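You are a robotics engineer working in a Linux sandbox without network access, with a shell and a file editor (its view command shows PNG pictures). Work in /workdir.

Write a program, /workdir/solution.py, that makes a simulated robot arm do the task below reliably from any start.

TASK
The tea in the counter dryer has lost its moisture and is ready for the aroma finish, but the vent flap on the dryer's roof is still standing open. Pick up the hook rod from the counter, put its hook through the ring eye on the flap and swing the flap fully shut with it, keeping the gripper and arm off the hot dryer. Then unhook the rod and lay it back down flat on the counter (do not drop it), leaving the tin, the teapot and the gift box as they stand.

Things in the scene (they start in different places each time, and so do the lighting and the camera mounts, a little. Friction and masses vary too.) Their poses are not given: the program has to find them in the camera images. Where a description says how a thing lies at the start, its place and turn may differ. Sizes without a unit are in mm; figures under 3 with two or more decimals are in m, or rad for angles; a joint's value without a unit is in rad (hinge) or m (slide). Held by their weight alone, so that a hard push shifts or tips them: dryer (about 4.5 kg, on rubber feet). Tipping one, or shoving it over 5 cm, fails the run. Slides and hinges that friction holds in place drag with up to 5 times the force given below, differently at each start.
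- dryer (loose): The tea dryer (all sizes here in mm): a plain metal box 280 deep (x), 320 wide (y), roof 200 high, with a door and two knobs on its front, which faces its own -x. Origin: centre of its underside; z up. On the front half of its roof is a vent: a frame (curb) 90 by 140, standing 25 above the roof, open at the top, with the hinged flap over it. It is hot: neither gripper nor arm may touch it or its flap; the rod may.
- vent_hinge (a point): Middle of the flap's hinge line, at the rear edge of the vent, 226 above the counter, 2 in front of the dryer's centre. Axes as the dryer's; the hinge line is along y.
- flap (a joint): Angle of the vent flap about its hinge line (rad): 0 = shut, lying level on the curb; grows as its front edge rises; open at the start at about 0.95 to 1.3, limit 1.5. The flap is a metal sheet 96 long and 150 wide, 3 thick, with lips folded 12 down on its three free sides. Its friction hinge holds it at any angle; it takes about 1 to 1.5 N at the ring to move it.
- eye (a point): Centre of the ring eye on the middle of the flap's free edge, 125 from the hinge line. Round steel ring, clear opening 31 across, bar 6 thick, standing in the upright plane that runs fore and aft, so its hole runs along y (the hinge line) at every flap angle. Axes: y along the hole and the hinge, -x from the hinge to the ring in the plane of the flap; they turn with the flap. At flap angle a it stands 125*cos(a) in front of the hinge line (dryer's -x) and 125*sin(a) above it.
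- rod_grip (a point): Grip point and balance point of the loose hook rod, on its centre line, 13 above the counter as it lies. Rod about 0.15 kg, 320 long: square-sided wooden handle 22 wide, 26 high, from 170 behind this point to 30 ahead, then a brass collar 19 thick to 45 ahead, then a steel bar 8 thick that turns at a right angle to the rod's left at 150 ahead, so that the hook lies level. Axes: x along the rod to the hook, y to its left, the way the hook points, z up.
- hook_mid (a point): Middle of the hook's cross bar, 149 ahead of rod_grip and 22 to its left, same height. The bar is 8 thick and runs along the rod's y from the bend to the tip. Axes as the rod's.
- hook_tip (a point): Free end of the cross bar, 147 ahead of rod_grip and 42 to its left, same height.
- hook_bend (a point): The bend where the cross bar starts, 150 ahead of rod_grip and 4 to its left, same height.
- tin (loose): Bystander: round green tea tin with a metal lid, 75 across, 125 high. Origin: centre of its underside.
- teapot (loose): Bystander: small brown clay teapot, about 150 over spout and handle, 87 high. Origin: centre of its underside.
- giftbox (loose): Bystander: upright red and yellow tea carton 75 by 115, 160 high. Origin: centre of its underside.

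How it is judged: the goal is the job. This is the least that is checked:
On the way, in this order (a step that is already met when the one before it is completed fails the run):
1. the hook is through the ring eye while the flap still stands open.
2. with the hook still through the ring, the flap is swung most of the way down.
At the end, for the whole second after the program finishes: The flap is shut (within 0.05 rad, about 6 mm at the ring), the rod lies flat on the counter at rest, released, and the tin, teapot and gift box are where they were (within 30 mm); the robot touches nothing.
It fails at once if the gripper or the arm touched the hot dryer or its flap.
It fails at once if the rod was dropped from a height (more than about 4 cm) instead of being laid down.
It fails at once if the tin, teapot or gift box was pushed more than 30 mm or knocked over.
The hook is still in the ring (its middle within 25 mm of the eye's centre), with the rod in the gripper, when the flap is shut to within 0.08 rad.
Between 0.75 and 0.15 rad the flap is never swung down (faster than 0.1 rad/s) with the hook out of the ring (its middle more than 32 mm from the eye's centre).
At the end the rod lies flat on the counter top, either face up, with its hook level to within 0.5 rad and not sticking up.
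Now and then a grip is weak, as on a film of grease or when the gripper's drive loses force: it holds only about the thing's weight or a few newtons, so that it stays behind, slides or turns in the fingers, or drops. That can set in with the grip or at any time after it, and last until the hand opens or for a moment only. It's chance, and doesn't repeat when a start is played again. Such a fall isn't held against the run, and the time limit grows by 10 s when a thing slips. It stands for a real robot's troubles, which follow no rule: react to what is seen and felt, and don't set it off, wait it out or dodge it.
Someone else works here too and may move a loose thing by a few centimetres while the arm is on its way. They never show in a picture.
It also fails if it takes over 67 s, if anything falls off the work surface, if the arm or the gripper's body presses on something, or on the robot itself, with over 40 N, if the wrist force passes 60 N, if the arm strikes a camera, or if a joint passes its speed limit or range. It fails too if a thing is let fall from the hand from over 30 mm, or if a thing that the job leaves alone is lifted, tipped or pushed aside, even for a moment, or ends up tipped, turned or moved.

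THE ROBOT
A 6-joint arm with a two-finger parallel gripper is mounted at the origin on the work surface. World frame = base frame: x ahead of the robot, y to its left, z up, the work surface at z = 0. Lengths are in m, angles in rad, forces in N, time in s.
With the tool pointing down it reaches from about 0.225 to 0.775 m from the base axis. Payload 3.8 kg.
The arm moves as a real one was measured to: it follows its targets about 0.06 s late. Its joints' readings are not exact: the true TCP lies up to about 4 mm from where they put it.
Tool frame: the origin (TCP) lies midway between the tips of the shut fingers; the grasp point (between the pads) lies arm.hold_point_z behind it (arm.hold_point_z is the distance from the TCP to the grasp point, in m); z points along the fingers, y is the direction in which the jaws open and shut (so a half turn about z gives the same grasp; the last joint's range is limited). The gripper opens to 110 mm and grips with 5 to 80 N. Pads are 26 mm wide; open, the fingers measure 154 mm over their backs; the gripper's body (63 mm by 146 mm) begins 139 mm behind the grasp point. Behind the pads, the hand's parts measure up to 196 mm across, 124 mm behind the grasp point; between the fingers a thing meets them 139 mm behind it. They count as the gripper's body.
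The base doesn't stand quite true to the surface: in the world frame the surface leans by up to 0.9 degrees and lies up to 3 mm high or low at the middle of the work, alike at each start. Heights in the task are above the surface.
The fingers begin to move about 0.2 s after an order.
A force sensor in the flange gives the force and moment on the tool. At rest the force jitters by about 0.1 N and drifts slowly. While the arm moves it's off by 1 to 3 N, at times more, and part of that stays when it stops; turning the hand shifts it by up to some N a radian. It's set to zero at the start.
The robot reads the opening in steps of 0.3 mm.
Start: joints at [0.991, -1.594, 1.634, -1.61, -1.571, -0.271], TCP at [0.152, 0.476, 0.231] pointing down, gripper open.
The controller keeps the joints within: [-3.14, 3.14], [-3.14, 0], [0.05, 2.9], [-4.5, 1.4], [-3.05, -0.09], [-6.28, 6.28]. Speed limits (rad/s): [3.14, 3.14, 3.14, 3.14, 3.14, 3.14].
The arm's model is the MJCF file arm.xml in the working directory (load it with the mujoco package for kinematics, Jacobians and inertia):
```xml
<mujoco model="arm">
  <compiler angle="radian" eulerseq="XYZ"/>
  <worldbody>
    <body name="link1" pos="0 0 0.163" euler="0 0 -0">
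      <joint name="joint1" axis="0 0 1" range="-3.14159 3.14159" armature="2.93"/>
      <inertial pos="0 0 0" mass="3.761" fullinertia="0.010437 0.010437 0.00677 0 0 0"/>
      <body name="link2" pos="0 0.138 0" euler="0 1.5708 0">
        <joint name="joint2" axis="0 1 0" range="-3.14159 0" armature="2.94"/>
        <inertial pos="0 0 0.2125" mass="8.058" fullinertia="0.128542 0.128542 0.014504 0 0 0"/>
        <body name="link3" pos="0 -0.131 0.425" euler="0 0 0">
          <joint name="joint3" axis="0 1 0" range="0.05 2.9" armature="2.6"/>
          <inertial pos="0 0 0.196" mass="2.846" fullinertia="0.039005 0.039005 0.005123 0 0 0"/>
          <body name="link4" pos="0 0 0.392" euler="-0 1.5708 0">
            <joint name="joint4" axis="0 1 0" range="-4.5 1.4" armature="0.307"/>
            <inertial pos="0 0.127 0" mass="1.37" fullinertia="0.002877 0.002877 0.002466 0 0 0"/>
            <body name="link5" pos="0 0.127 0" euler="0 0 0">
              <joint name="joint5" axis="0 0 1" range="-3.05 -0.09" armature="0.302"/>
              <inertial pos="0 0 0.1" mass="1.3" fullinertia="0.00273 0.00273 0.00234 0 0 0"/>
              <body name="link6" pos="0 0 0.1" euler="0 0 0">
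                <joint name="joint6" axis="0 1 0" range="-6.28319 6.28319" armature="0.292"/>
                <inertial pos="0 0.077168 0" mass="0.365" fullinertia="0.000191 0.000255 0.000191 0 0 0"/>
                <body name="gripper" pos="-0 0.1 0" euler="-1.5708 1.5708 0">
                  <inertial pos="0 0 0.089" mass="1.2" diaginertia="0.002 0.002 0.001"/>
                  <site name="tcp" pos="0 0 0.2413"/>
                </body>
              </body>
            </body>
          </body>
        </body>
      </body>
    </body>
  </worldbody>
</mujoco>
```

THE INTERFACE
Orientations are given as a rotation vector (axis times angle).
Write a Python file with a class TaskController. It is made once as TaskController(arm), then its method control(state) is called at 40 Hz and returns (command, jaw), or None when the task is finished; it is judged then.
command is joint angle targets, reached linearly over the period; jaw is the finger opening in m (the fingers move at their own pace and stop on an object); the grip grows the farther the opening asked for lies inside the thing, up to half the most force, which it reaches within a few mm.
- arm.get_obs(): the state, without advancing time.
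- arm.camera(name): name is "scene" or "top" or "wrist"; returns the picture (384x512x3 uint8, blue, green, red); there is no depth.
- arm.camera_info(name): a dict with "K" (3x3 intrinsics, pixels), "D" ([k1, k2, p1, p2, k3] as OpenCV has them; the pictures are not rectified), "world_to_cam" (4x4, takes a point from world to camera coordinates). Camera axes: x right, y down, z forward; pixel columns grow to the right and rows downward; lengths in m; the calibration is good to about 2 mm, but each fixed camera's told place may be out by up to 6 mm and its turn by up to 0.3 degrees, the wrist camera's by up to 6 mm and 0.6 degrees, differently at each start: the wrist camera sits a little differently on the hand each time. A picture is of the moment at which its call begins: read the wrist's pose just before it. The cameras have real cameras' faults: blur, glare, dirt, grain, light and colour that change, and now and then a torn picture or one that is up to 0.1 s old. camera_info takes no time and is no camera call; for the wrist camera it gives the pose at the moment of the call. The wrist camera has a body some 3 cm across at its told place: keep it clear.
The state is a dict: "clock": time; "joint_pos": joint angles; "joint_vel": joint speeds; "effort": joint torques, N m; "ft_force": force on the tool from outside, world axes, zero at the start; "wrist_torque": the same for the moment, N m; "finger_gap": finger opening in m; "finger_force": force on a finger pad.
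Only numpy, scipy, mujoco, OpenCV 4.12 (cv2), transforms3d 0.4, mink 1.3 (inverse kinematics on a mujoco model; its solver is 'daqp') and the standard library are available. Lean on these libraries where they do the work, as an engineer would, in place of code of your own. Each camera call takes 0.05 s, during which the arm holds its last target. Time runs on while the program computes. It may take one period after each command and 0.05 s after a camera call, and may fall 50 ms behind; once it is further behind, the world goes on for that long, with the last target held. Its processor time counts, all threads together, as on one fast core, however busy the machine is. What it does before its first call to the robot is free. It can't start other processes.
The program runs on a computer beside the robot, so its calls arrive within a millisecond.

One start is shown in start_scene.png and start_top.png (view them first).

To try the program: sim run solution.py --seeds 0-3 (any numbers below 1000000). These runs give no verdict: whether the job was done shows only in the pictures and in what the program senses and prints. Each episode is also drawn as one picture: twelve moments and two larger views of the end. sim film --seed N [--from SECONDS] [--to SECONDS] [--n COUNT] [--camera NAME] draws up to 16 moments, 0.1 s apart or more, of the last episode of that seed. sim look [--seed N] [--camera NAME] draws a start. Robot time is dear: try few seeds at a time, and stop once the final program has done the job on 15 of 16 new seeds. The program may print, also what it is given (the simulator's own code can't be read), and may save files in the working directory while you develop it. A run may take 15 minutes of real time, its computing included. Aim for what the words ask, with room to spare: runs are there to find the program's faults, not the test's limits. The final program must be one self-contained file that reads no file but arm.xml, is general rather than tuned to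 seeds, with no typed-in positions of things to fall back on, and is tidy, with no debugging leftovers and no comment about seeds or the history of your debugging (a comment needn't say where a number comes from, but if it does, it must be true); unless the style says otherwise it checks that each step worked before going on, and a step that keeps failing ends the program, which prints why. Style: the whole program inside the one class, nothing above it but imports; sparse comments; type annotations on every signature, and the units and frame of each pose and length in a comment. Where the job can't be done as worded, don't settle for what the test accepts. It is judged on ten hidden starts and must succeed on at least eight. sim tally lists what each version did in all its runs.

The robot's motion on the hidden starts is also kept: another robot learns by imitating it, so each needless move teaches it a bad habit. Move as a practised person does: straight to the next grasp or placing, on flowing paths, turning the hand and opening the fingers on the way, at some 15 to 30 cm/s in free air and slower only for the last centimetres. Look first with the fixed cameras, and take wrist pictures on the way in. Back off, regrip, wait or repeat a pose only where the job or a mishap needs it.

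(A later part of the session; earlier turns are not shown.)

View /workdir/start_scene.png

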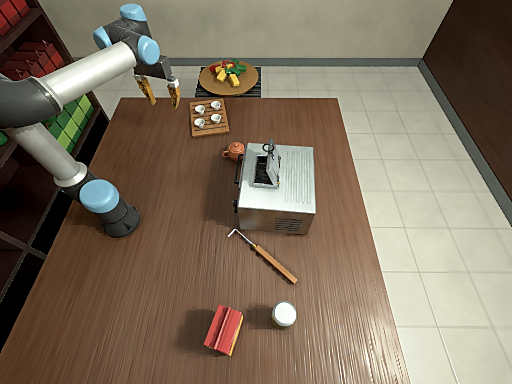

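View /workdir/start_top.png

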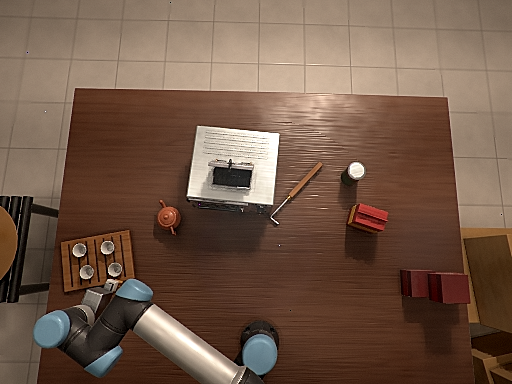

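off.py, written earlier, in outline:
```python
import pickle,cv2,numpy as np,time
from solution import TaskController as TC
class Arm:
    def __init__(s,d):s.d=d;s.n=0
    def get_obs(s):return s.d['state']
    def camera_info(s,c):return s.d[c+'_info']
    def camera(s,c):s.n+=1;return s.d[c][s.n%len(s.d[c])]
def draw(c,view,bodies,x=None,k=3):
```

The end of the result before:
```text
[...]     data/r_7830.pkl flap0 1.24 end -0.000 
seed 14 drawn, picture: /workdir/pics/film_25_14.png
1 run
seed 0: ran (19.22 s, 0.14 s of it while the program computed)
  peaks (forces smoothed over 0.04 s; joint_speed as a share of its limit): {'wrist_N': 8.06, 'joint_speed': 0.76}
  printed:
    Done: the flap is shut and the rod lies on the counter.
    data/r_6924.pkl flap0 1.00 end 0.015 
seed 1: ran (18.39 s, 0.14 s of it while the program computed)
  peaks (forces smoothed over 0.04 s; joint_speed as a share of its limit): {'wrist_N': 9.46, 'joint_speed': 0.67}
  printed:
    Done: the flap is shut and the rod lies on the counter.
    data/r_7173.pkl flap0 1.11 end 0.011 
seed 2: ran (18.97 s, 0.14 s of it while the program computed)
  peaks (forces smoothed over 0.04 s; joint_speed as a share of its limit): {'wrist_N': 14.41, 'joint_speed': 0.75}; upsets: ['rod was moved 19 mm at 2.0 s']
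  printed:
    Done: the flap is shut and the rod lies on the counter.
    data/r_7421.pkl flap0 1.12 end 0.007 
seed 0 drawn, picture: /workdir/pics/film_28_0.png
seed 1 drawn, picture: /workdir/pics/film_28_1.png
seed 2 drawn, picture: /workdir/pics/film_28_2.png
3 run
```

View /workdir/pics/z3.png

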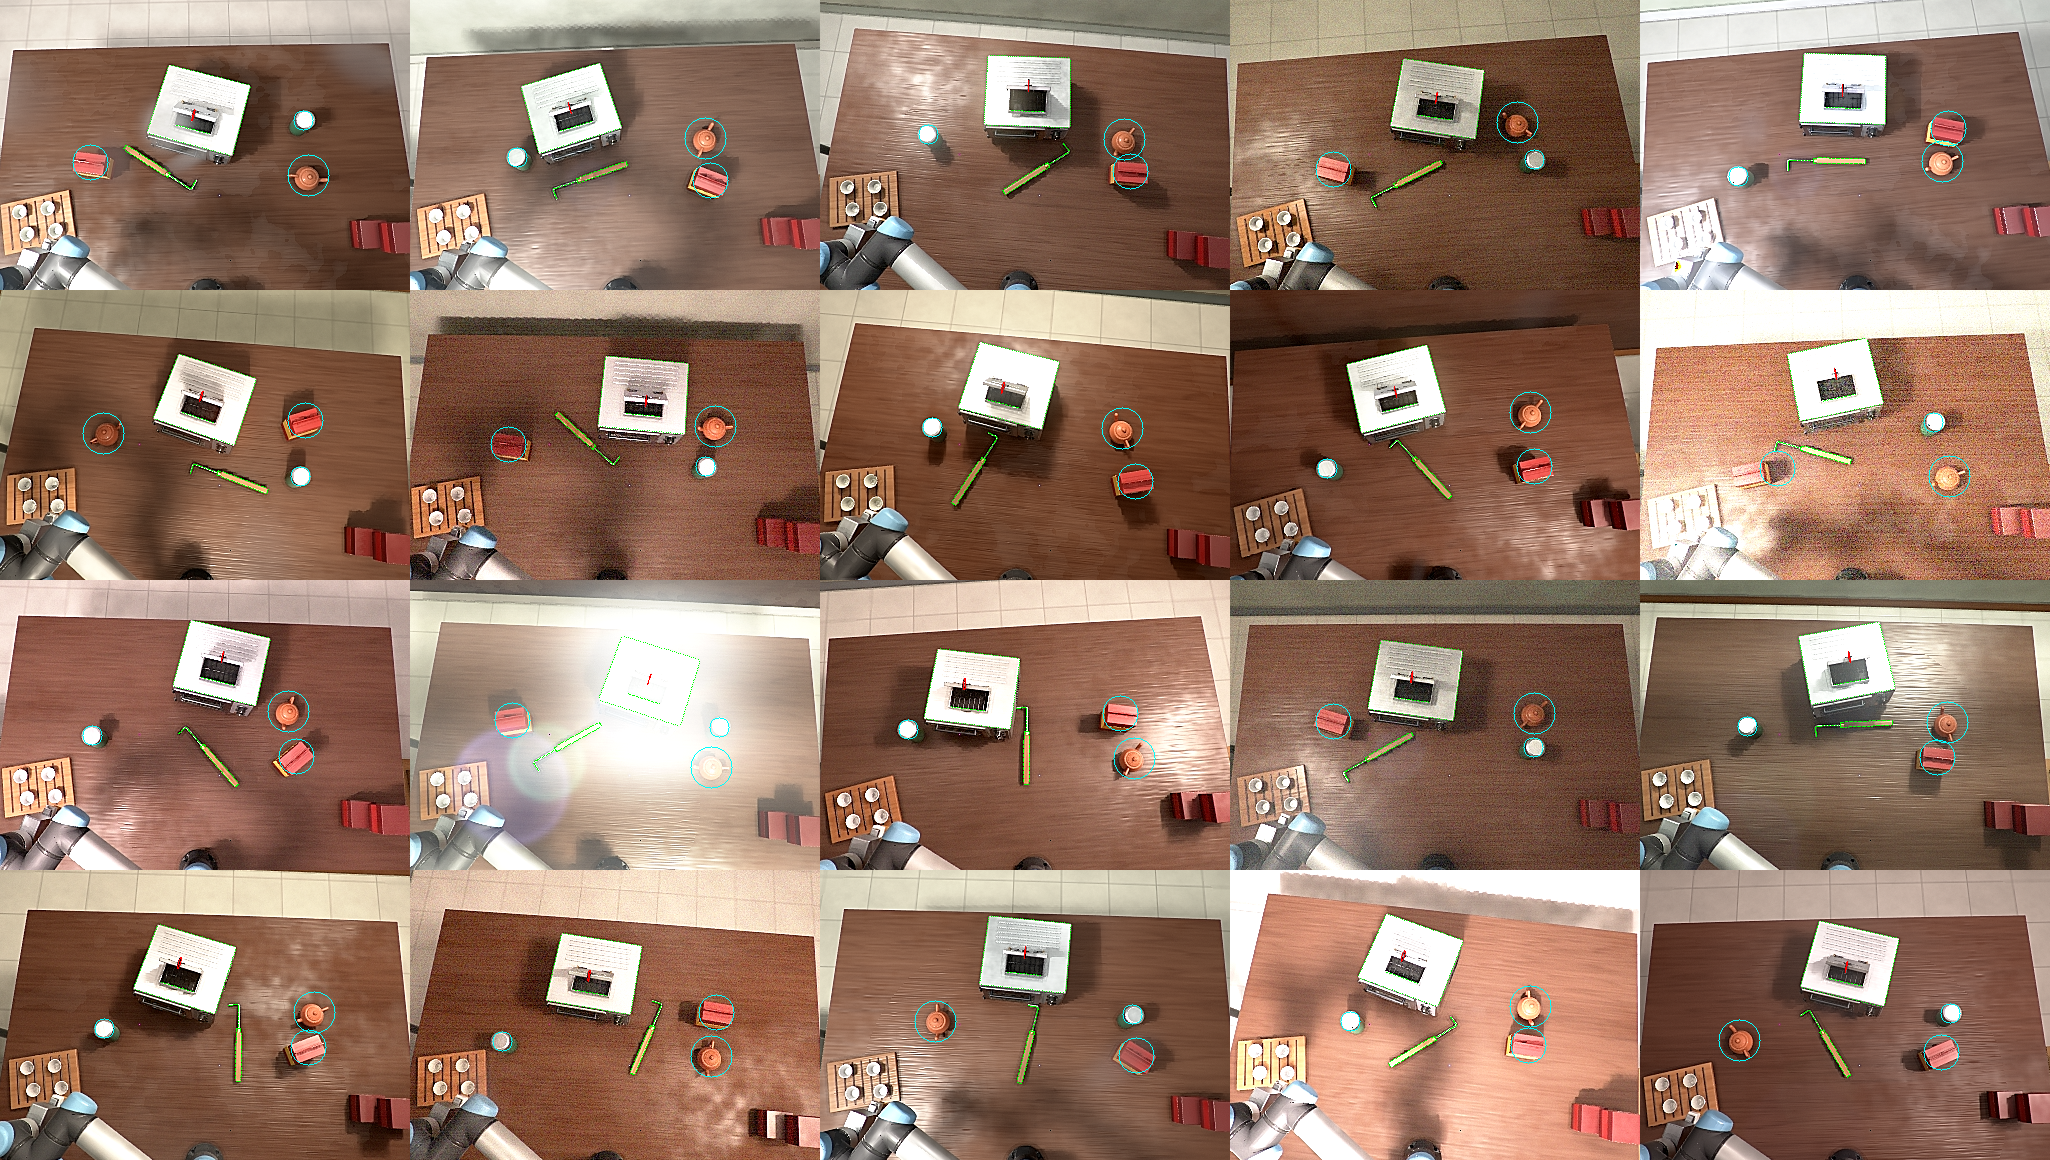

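```bash
cd /workdir; python show.py data/r_7830.pkl v | cut -c1-210; sim film --seed 14 --from 3.2 --to 7 --n 12 --camera scene
```

View /workdir/pics/z.png

View /workdir/pics/z2.png

```text
(0.0, 'search', 'dryer', (0.8088635206222534, array([0.782, 0.   , 0.21 ])), None)
(0.0, 'search', 1, (0.6506084203720093, array([ 0.582, -0.032,  1.623])), None)
(2.8833, 'search', 'dryer', (0.7975640296936035, array([ 0.786, -0.008,  0.21 ])), array([ 0.783, -0.001,  0.216]))
(2.9583, 'search', 1, (0.4076882004737854, array([ 0.582, -0.032,  1.676])), array([ 0.581, -0.03 ,  1.636]))
(3.5333, 'search', 1, (0.38316601514816284, array([ 0.582, -0.032,  1.676])), array([ 0.581, -0.032,  1.629]))
(8.9833, 'search', 'dryer', (0.625825047492981, array([ 0.786, -0.008,  0.21 ])), array([ 0.783, -0.001,  0.217]))
(11.0333, 'insert', '')
(13.8083, 'swing', '')
(18.5333, 'search', 1, (0.4462381601333618, array([ 0.406, -0.096,  0.262])), array([ 0.409, -0.093,  0.213]))
0.00  scene ['dryer'] ['roof', 'vent'] dD [ 0.551 -0.543  6.379 -0.039] a 0.000 dR [0. 0. 0.] G [0. 0. 0. 0. 0. 0.]
0.00  top ['dryer'] ['roof', 'vent'] dD [ 0.222  0.228 -0.902 -0.123] a 0.000 dR [0. 0. 0.] G [0. 0. 0. 0. 0. 0.]
0.00  scene ['dryer', 'flap'] ['ring', 'roof', 'vent'] dD [-0.212  0.073  0.744  0.025] a 1.245 dR [0. 0. 0.] G [0. 0. 0. 0. 0. 0.]
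0.00  top ['dryer', 'flap'] ['ring', 'roof', 'vent'] dD [ 0.195  0.12  -0.173 -0.039] a 1.245 dR [0. 0. 0.] G [0. 0. 0. 0. 0. 0.]
0.00  scene ['rod'] ['collar', 'end', 'handle', 'hook', 'shaft'] dD [ 0.235 -0.613  0.033 -0.063] a 1.244 dR [-1.307  2.42  12.784] G [0. 0. 0. 0. 0. 0.]
0.00  top ['rod'] ['collar', 'end', 'handle', 'hook', 'shaft'] dD [ 0.037  0.036 -0.015  0.01 ] a 1.244 dR [-0.038 -0.015  0.194] G [0. 0. 0. 0. 0. 0.]
2.96 _pick_up/_track/_step scene ['dryer', 'flap'] ['ring', 'roof', 'vent'] dD [-0.246  0.037  1.319  0.036] a 1.242 dR [ 0.058 -0.103 -0.01 ] G [0. 0. 0. 0. 0. 0.]
3.03 _pick_up/_track/_step wrist ['rod'] ['collar', 'handle', 'hook', 'shaft'] dD [-0.165 -0.75   0.028 -0.044] a 1.241 dR [-0.184 -2.316 -6.687] G [0. 0. 0. 0. 0. 0.]
3.61 _pick_up/_track/_step wrist ['rod'] ['collar', 'handle', 'hook', 'shaft'] dD [-0.209 -0.064  0.069 -0.023] a 1.241 dR [-0.364 -1.112 -2.295] G [0. 0. 0. 0. 0. 0.]
7.36 _shut_flap/_travel/_step wrist ['held'] ['collar', 'hook', 'shaft'] dD [ 0.199  0.459 -0.052  0.009] a 1.243 dR [ 0.424  1.249 -0.414] G [ -8.86    0.085  10.865   4.744  10.589 373.323]
9.11 _shut_flap/_track/_step scene ['dryer', 'flap'] ['ring', 'roof', 'vent'] dD [-0.182  0.011  1.265  0.039] a 1.242 dR [ 0.005 -0.017 -0.054] G [ -8.877   0.084  10.865   4.739  10.581 373.375]
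9.11 _shut_flap/_track/_step wrist ['dryer', 'flap'] ['roof', 'vent'] dD [-0.654 -0.266 -0.75  -0.255] a 1.242 dR [-0.572  0.308  0.898] G [ -8.402   0.231  10.936   6.877  13.208 366.845]
9.11 _shut_flap/_track/_step wrist ['held'] ['collar', 'hook', 'shaft'] dD [-0.065  0.173 -0.099 -0.002] a 1.242 dR [-0.281 -0.024 -0.162] G [ -8.485   0.133  10.968   7.082  13.884 367.029]
9.98 _shut_flap/_insert/_insert wrist ['dryer', 'flap', 'held'] ['collar', 'hook', 'ring', 'roof', 'shaft', 'vent'] dD [ 0.05  -0.255 -0.178 -0.649] a 1.247 dR [-0.248 -0.25   1.222] G [ -9.068   0.123  11.097 
11.78 _shut_flap/_swing/_swing wrist ['held'] ['collar', 'hook', 'shaft'] dD [ 0.021 -0.004  0.034 -0.   ] a 1.247 dR [0.012 0.032 0.047] G [ -8.156   0.127  11.195  10.276  20.212 321.445]
13.31 _shut_flap/_swing/_swing wrist ['held'] ['collar', 'hook', 'shaft'] dD [-0.025  0.037 -0.046  0.009] a 1.247 dR [-0.059 -0.035 -0.053] G [ -9.075   0.102  11.018   5.486   9.168 384.782]
14.56 _shut_flap/_withdraw/_trav scene ['dryer', 'flap'] ['ring', 'roof'] dD [-0.066  0.208  0.416  0.074] a 0.004 dR [-0.017  0.012  0.296] G [ -9.059   0.13   11.096  10.858  15.648 362.284]
14.56 _shut_flap/_withdraw/_trav wrist ['dryer', 'flap'] ['ring', 'roof'] dD [-0.112 -0.348 -0.321  0.292] a -0.000 dR [ 0.048 -0.213  0.702] G [ -9.273   0.123  11.098  11.522  16.309 362.731]
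15.98 _lay_down/_travel/_step wrist ['held'] ['collar', 'shaft'] dD [ 0.021  0.017  0.005 -0.002] a 0.000 dR [-0.016  0.033  0.024] G [ -8.1     0.117  11.231   9.464  18.685 318.435]
15.98 _lay_down/_travel/_step wrist ['held'] ['collar', 'hook', 'shaft'] dD [ 0.013 -0.032  0.026 -0.003] a -0.000 dR [0.048 0.016 0.036] G [ -8.653   0.141  11.266   9.356  14.932 284.766]
18.61 _find_rod_again/_track/_st wrist ['rod'] ['collar', 'handle', 'hook', 'shaft'] dD [-0.016 -0.134 -0.275 -0.111] a -0.000 dR [-0.168  0.173 50.987] G [ -8.681   0.158  11.245   8.892  14.337 285.777]
cam [ 1.946  1.845 -0.231  1.776 -0.918 -1.192] counter [ -2.506 -15.288  13.18 ]
slow [(0.0, 0.169), (14.6, 0.052)]
picture: /workdir/pics/part_0_14.png
```

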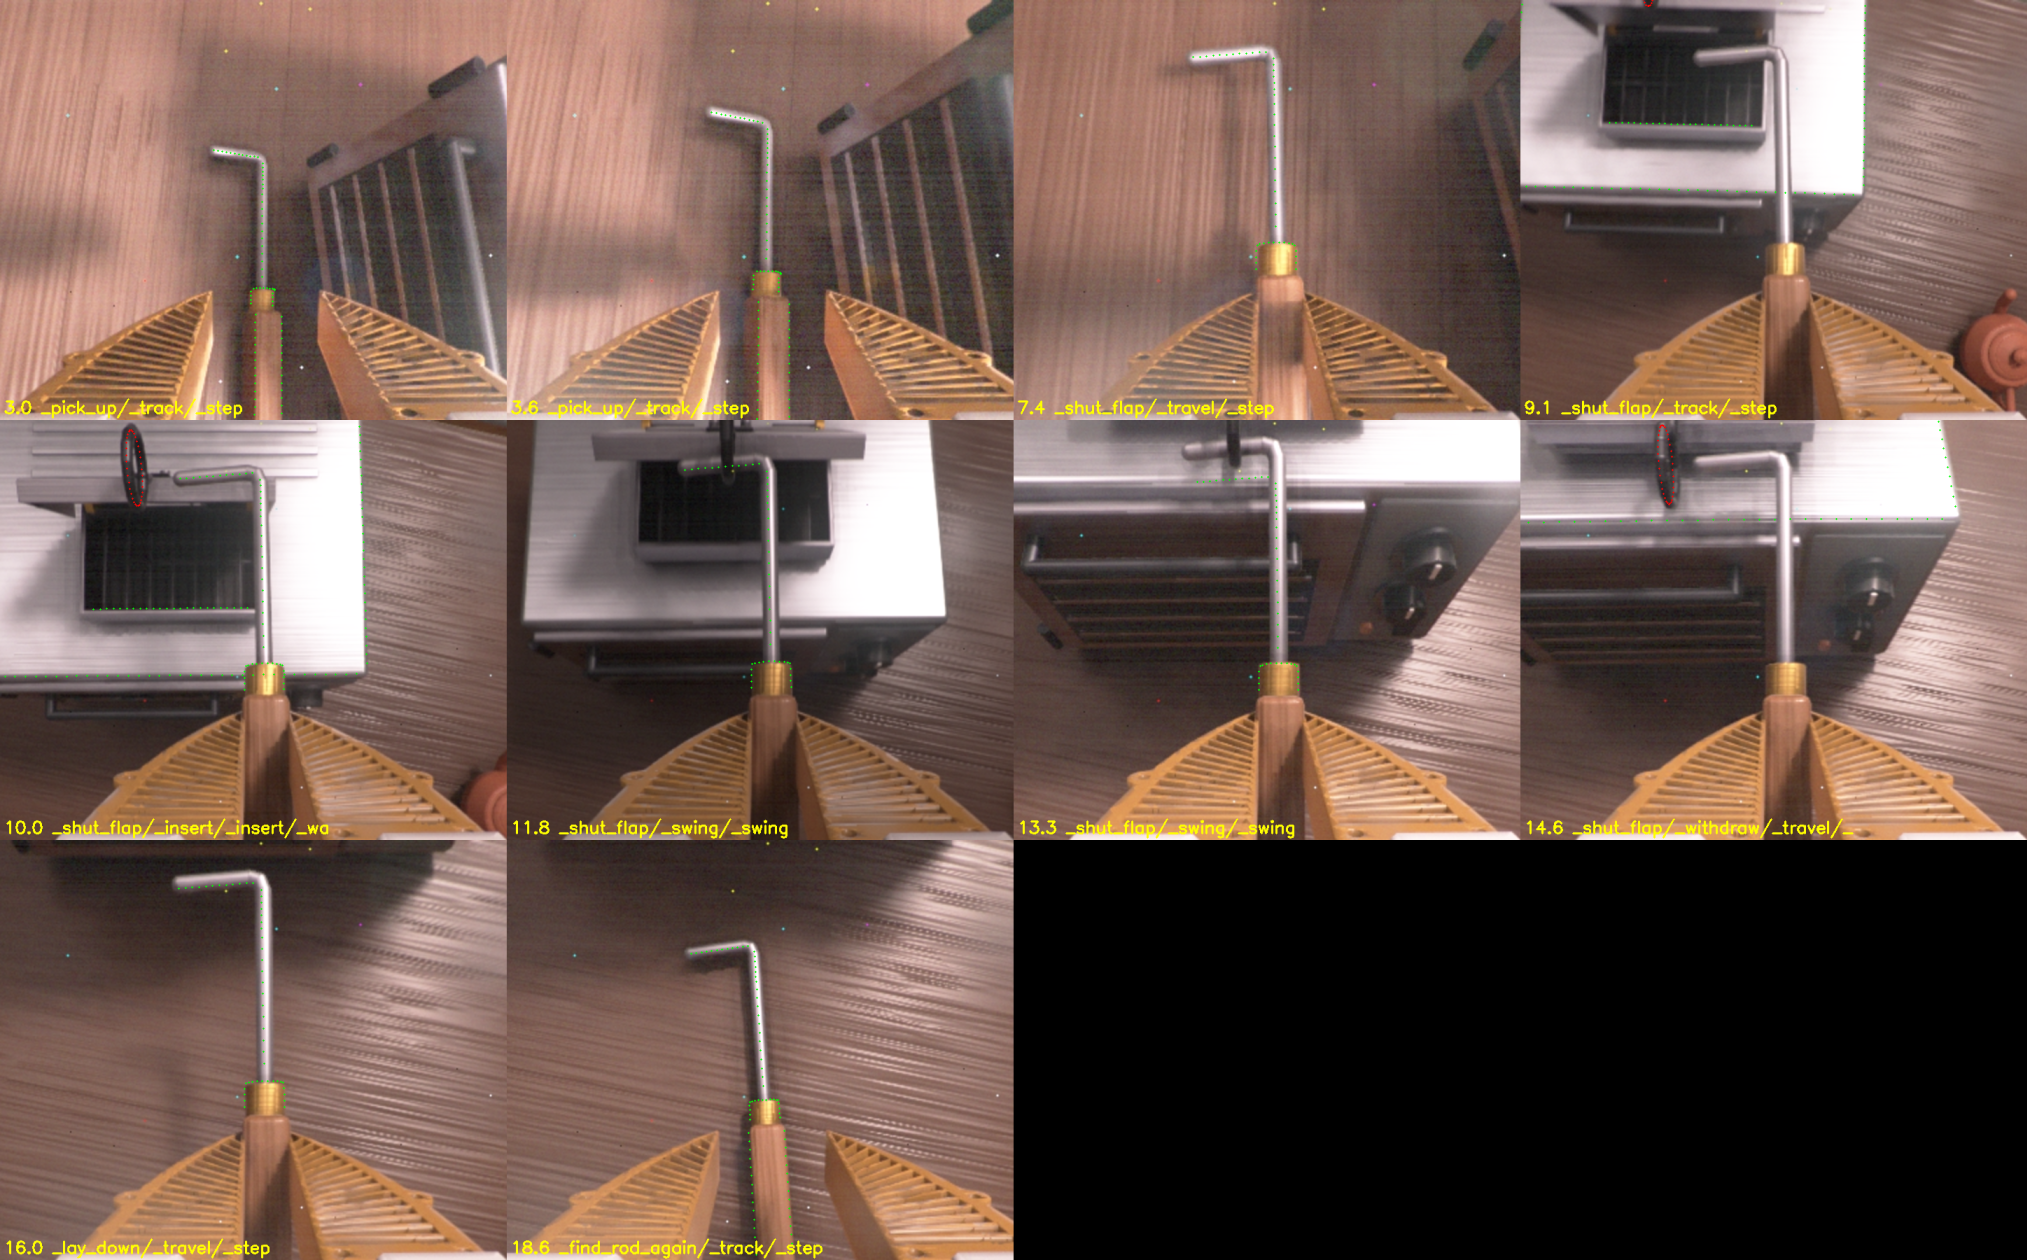

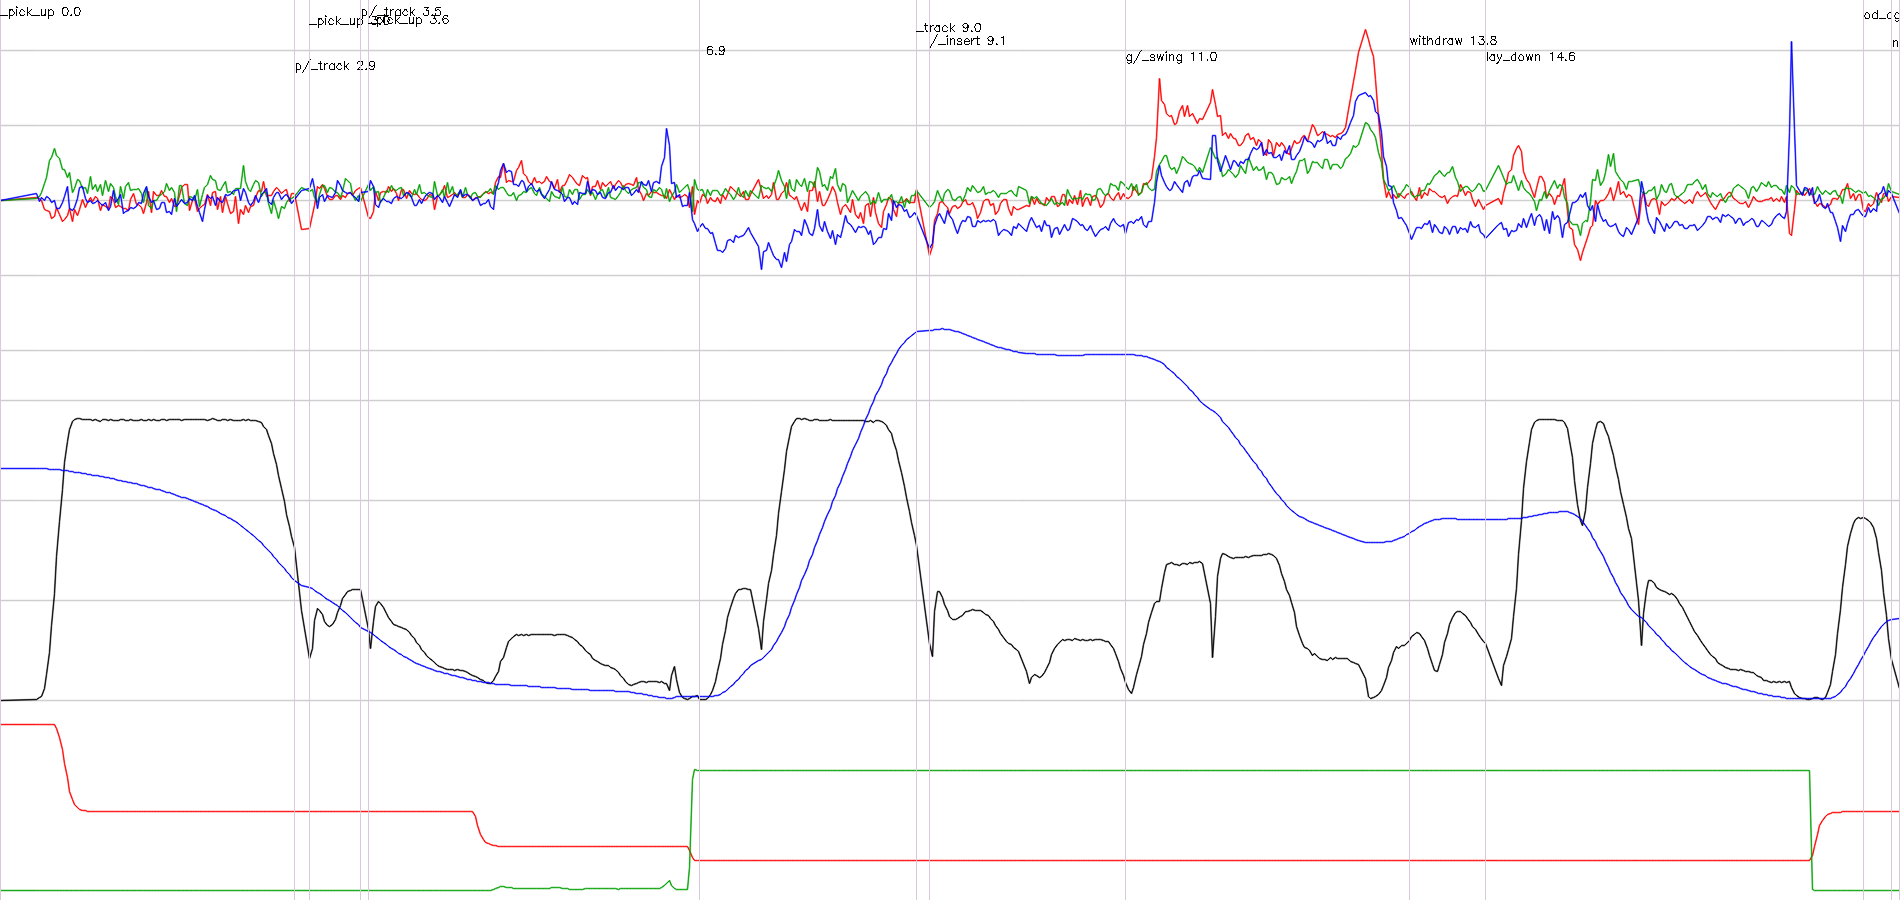

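```bash
cd /workdir; cat > paths.py <<'E'
import sys,pickle,cv2,numpy as np,mujoco
from off import *
c=TC(None);m=c.model;d=mujoco.MjData(m)
def pts(b,a,e,r,n=8):
    R=d.xmat[b].reshape(3,3);return np.c_[np.linspace(a,e,n)@R.T+d.xpos[b],np.full(n,r)]
def dist(A,B):return (np.linalg.norm(A[:,None,:3]-B[:,:3],axis=2)-A[:,None,3]-B[:,3]).min()
ims=[]
for f in sys.argv[1:]:
    r=pickle.load(open(f,'rb'));L=r['log'];x=r['fits'][-1]['x'];best=(9,);brod=(9,);cl=(9,)
    fi=0;ft=[q['t'] for q in r['fits']]
    for l in L[::2]:
        d.qpos[:]=l['joint_pos'];mujoco.mj_kinematics(m,d);H=c._hand(l['joint_pos'])
        low=np.vstack([np.c_[np.linspace((0,0,0),(0,0,.17),5),np.full(5,.07)],pts(2,(0,-.1,0),(0,.02,0),.06,4),pts(2,(0,0,0),(0,0,.42),.052,12)])
        fore=pts(3,(0,0,0),(0,0,.36),.042,12)
        wr=np.vstack([pts(4,(0,-.03,0),(0,.12,0),.045),pts(5,(0,0,-.05),(0,0,.1),.045),pts(6,(0,-.05,0),(0,.1,0),.045)])
        hb=np.c_[c._apply(H,c.hand_balls[:-2,:3]),c.hand_balls[:-2,3]]
        best=min(best,(dist(wr,low),'wrist',l['clock']),(dist(hb,np.vstack([low,fore])),'hand',l['clock']))
        c.x=r['fits'][min(np.searchsorted(ft,l['clock']+1e-6),len(ft)-1)]['x'].copy()
        if '_swing' in l['tag']:c.x[25]=0
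        c.bystanders=[];cl=min(cl,(c._clearance([c._vector(H)])[0],l['clock']))
        if l['finger_force']>20:
            rb=np.c_[c._apply(H@c._matrix(x[30:36]),c.rod_balls[:,:3]),c.rod_balls[:,3]];brod=min(brod,(dist(rb,np.vstack([low,fore])),l['clock']))
    V=np.abs([l['joint_vel'] for l in L]);i,j=np.unravel_index(V.argmax(),V.shape)
    F=np.array([l['ft_force'] for l in L if l['tag'].endswith('_swing/_swing')] or [[0,0,0]]);n=len(F)
    print(f,'self %.3f %s %.1f'%best,'rod-arm %.3f %.1f'%brod,'dryer %.3f %.1f'%cl,'vmax j%d %.2f at %.1f'%(j+1,V.max(),L[i]['clock']),'q3max %.2f'%max(l['joint_pos'][2] for l in L),'drag %.1f'%np.linalg.norm(np.median(F[n//6:n//3+1],0)-F[0]))
    P=np.array([l['cmd'] for l in L]);im=np.full((900,500,3),255,np.uint8);D=c._frame('dryer',x)
    box=c._apply(D,np.array([[-.14,-.16,0],[.14,-.16,0],[.14,.16,0],[-.14,.16,0]]))
    f1=lambda p:np.c_[p[:,0]*600-50,350-p[:,1]*600].astype(np.int32);f2=lambda p:np.c_[p[:,0]*600-50,880-p[:,2]*600].astype(np.int32)
    cv2.polylines(im,[f1(box)],True,0);cv2.polylines(im,[f2(c._apply(D,np.array([[-.14,0,0],[-.14,0,.2],[.14,0,.2]])))],False,0)
    for g in(f1,f2):
        for k,u in enumerate(g(P)):cv2.circle(im,tuple(u.tolist()),1,(255-255*k//len(P),0,255*k//len(P)),-1)
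    ims.append(im)
ims+=[ims[0]*0]*(-len(ims)%4)
cv2.imwrite('pics/z.png',np.vstack([np.hstack(ims[j:j+4]) for j in range(0,len(ims),4)]))
E
python paths.py data/r_7830.pkl data/r_6924.pkl data/r_7173.pkl data/r_7421.pkl
```

View /workdir/pics/z.png

View /workdir/pics/film_28_0.png

```text
data/r_7830.pkl self 0.092 wrist 17.6 rod-arm 0.178 15.6 dryer 0.026 4.8 vmax j6 1.61 at 8.7 q3max 2.49 drag 6.6
data/r_6924.pkl self 0.062 hand 2.5 rod-arm 0.080 14.6 dryer 0.024 4.7 vmax j6 2.38 at 8.5 q3max 2.50 drag 3.3
data/r_7173.pkl self 0.078 wrist 16.0 rod-arm 0.101 13.9 dryer 0.024 4.3 vmax j6 2.09 at 13.9 q3max 2.54 drag 5.3
data/r_7421.pkl self 0.105 wrist 14.3 rod-arm 0.058 14.5 dryer 0.023 4.3 vmax j6 2.37 at 14.5 q3max 2.46 drag 6.5
```

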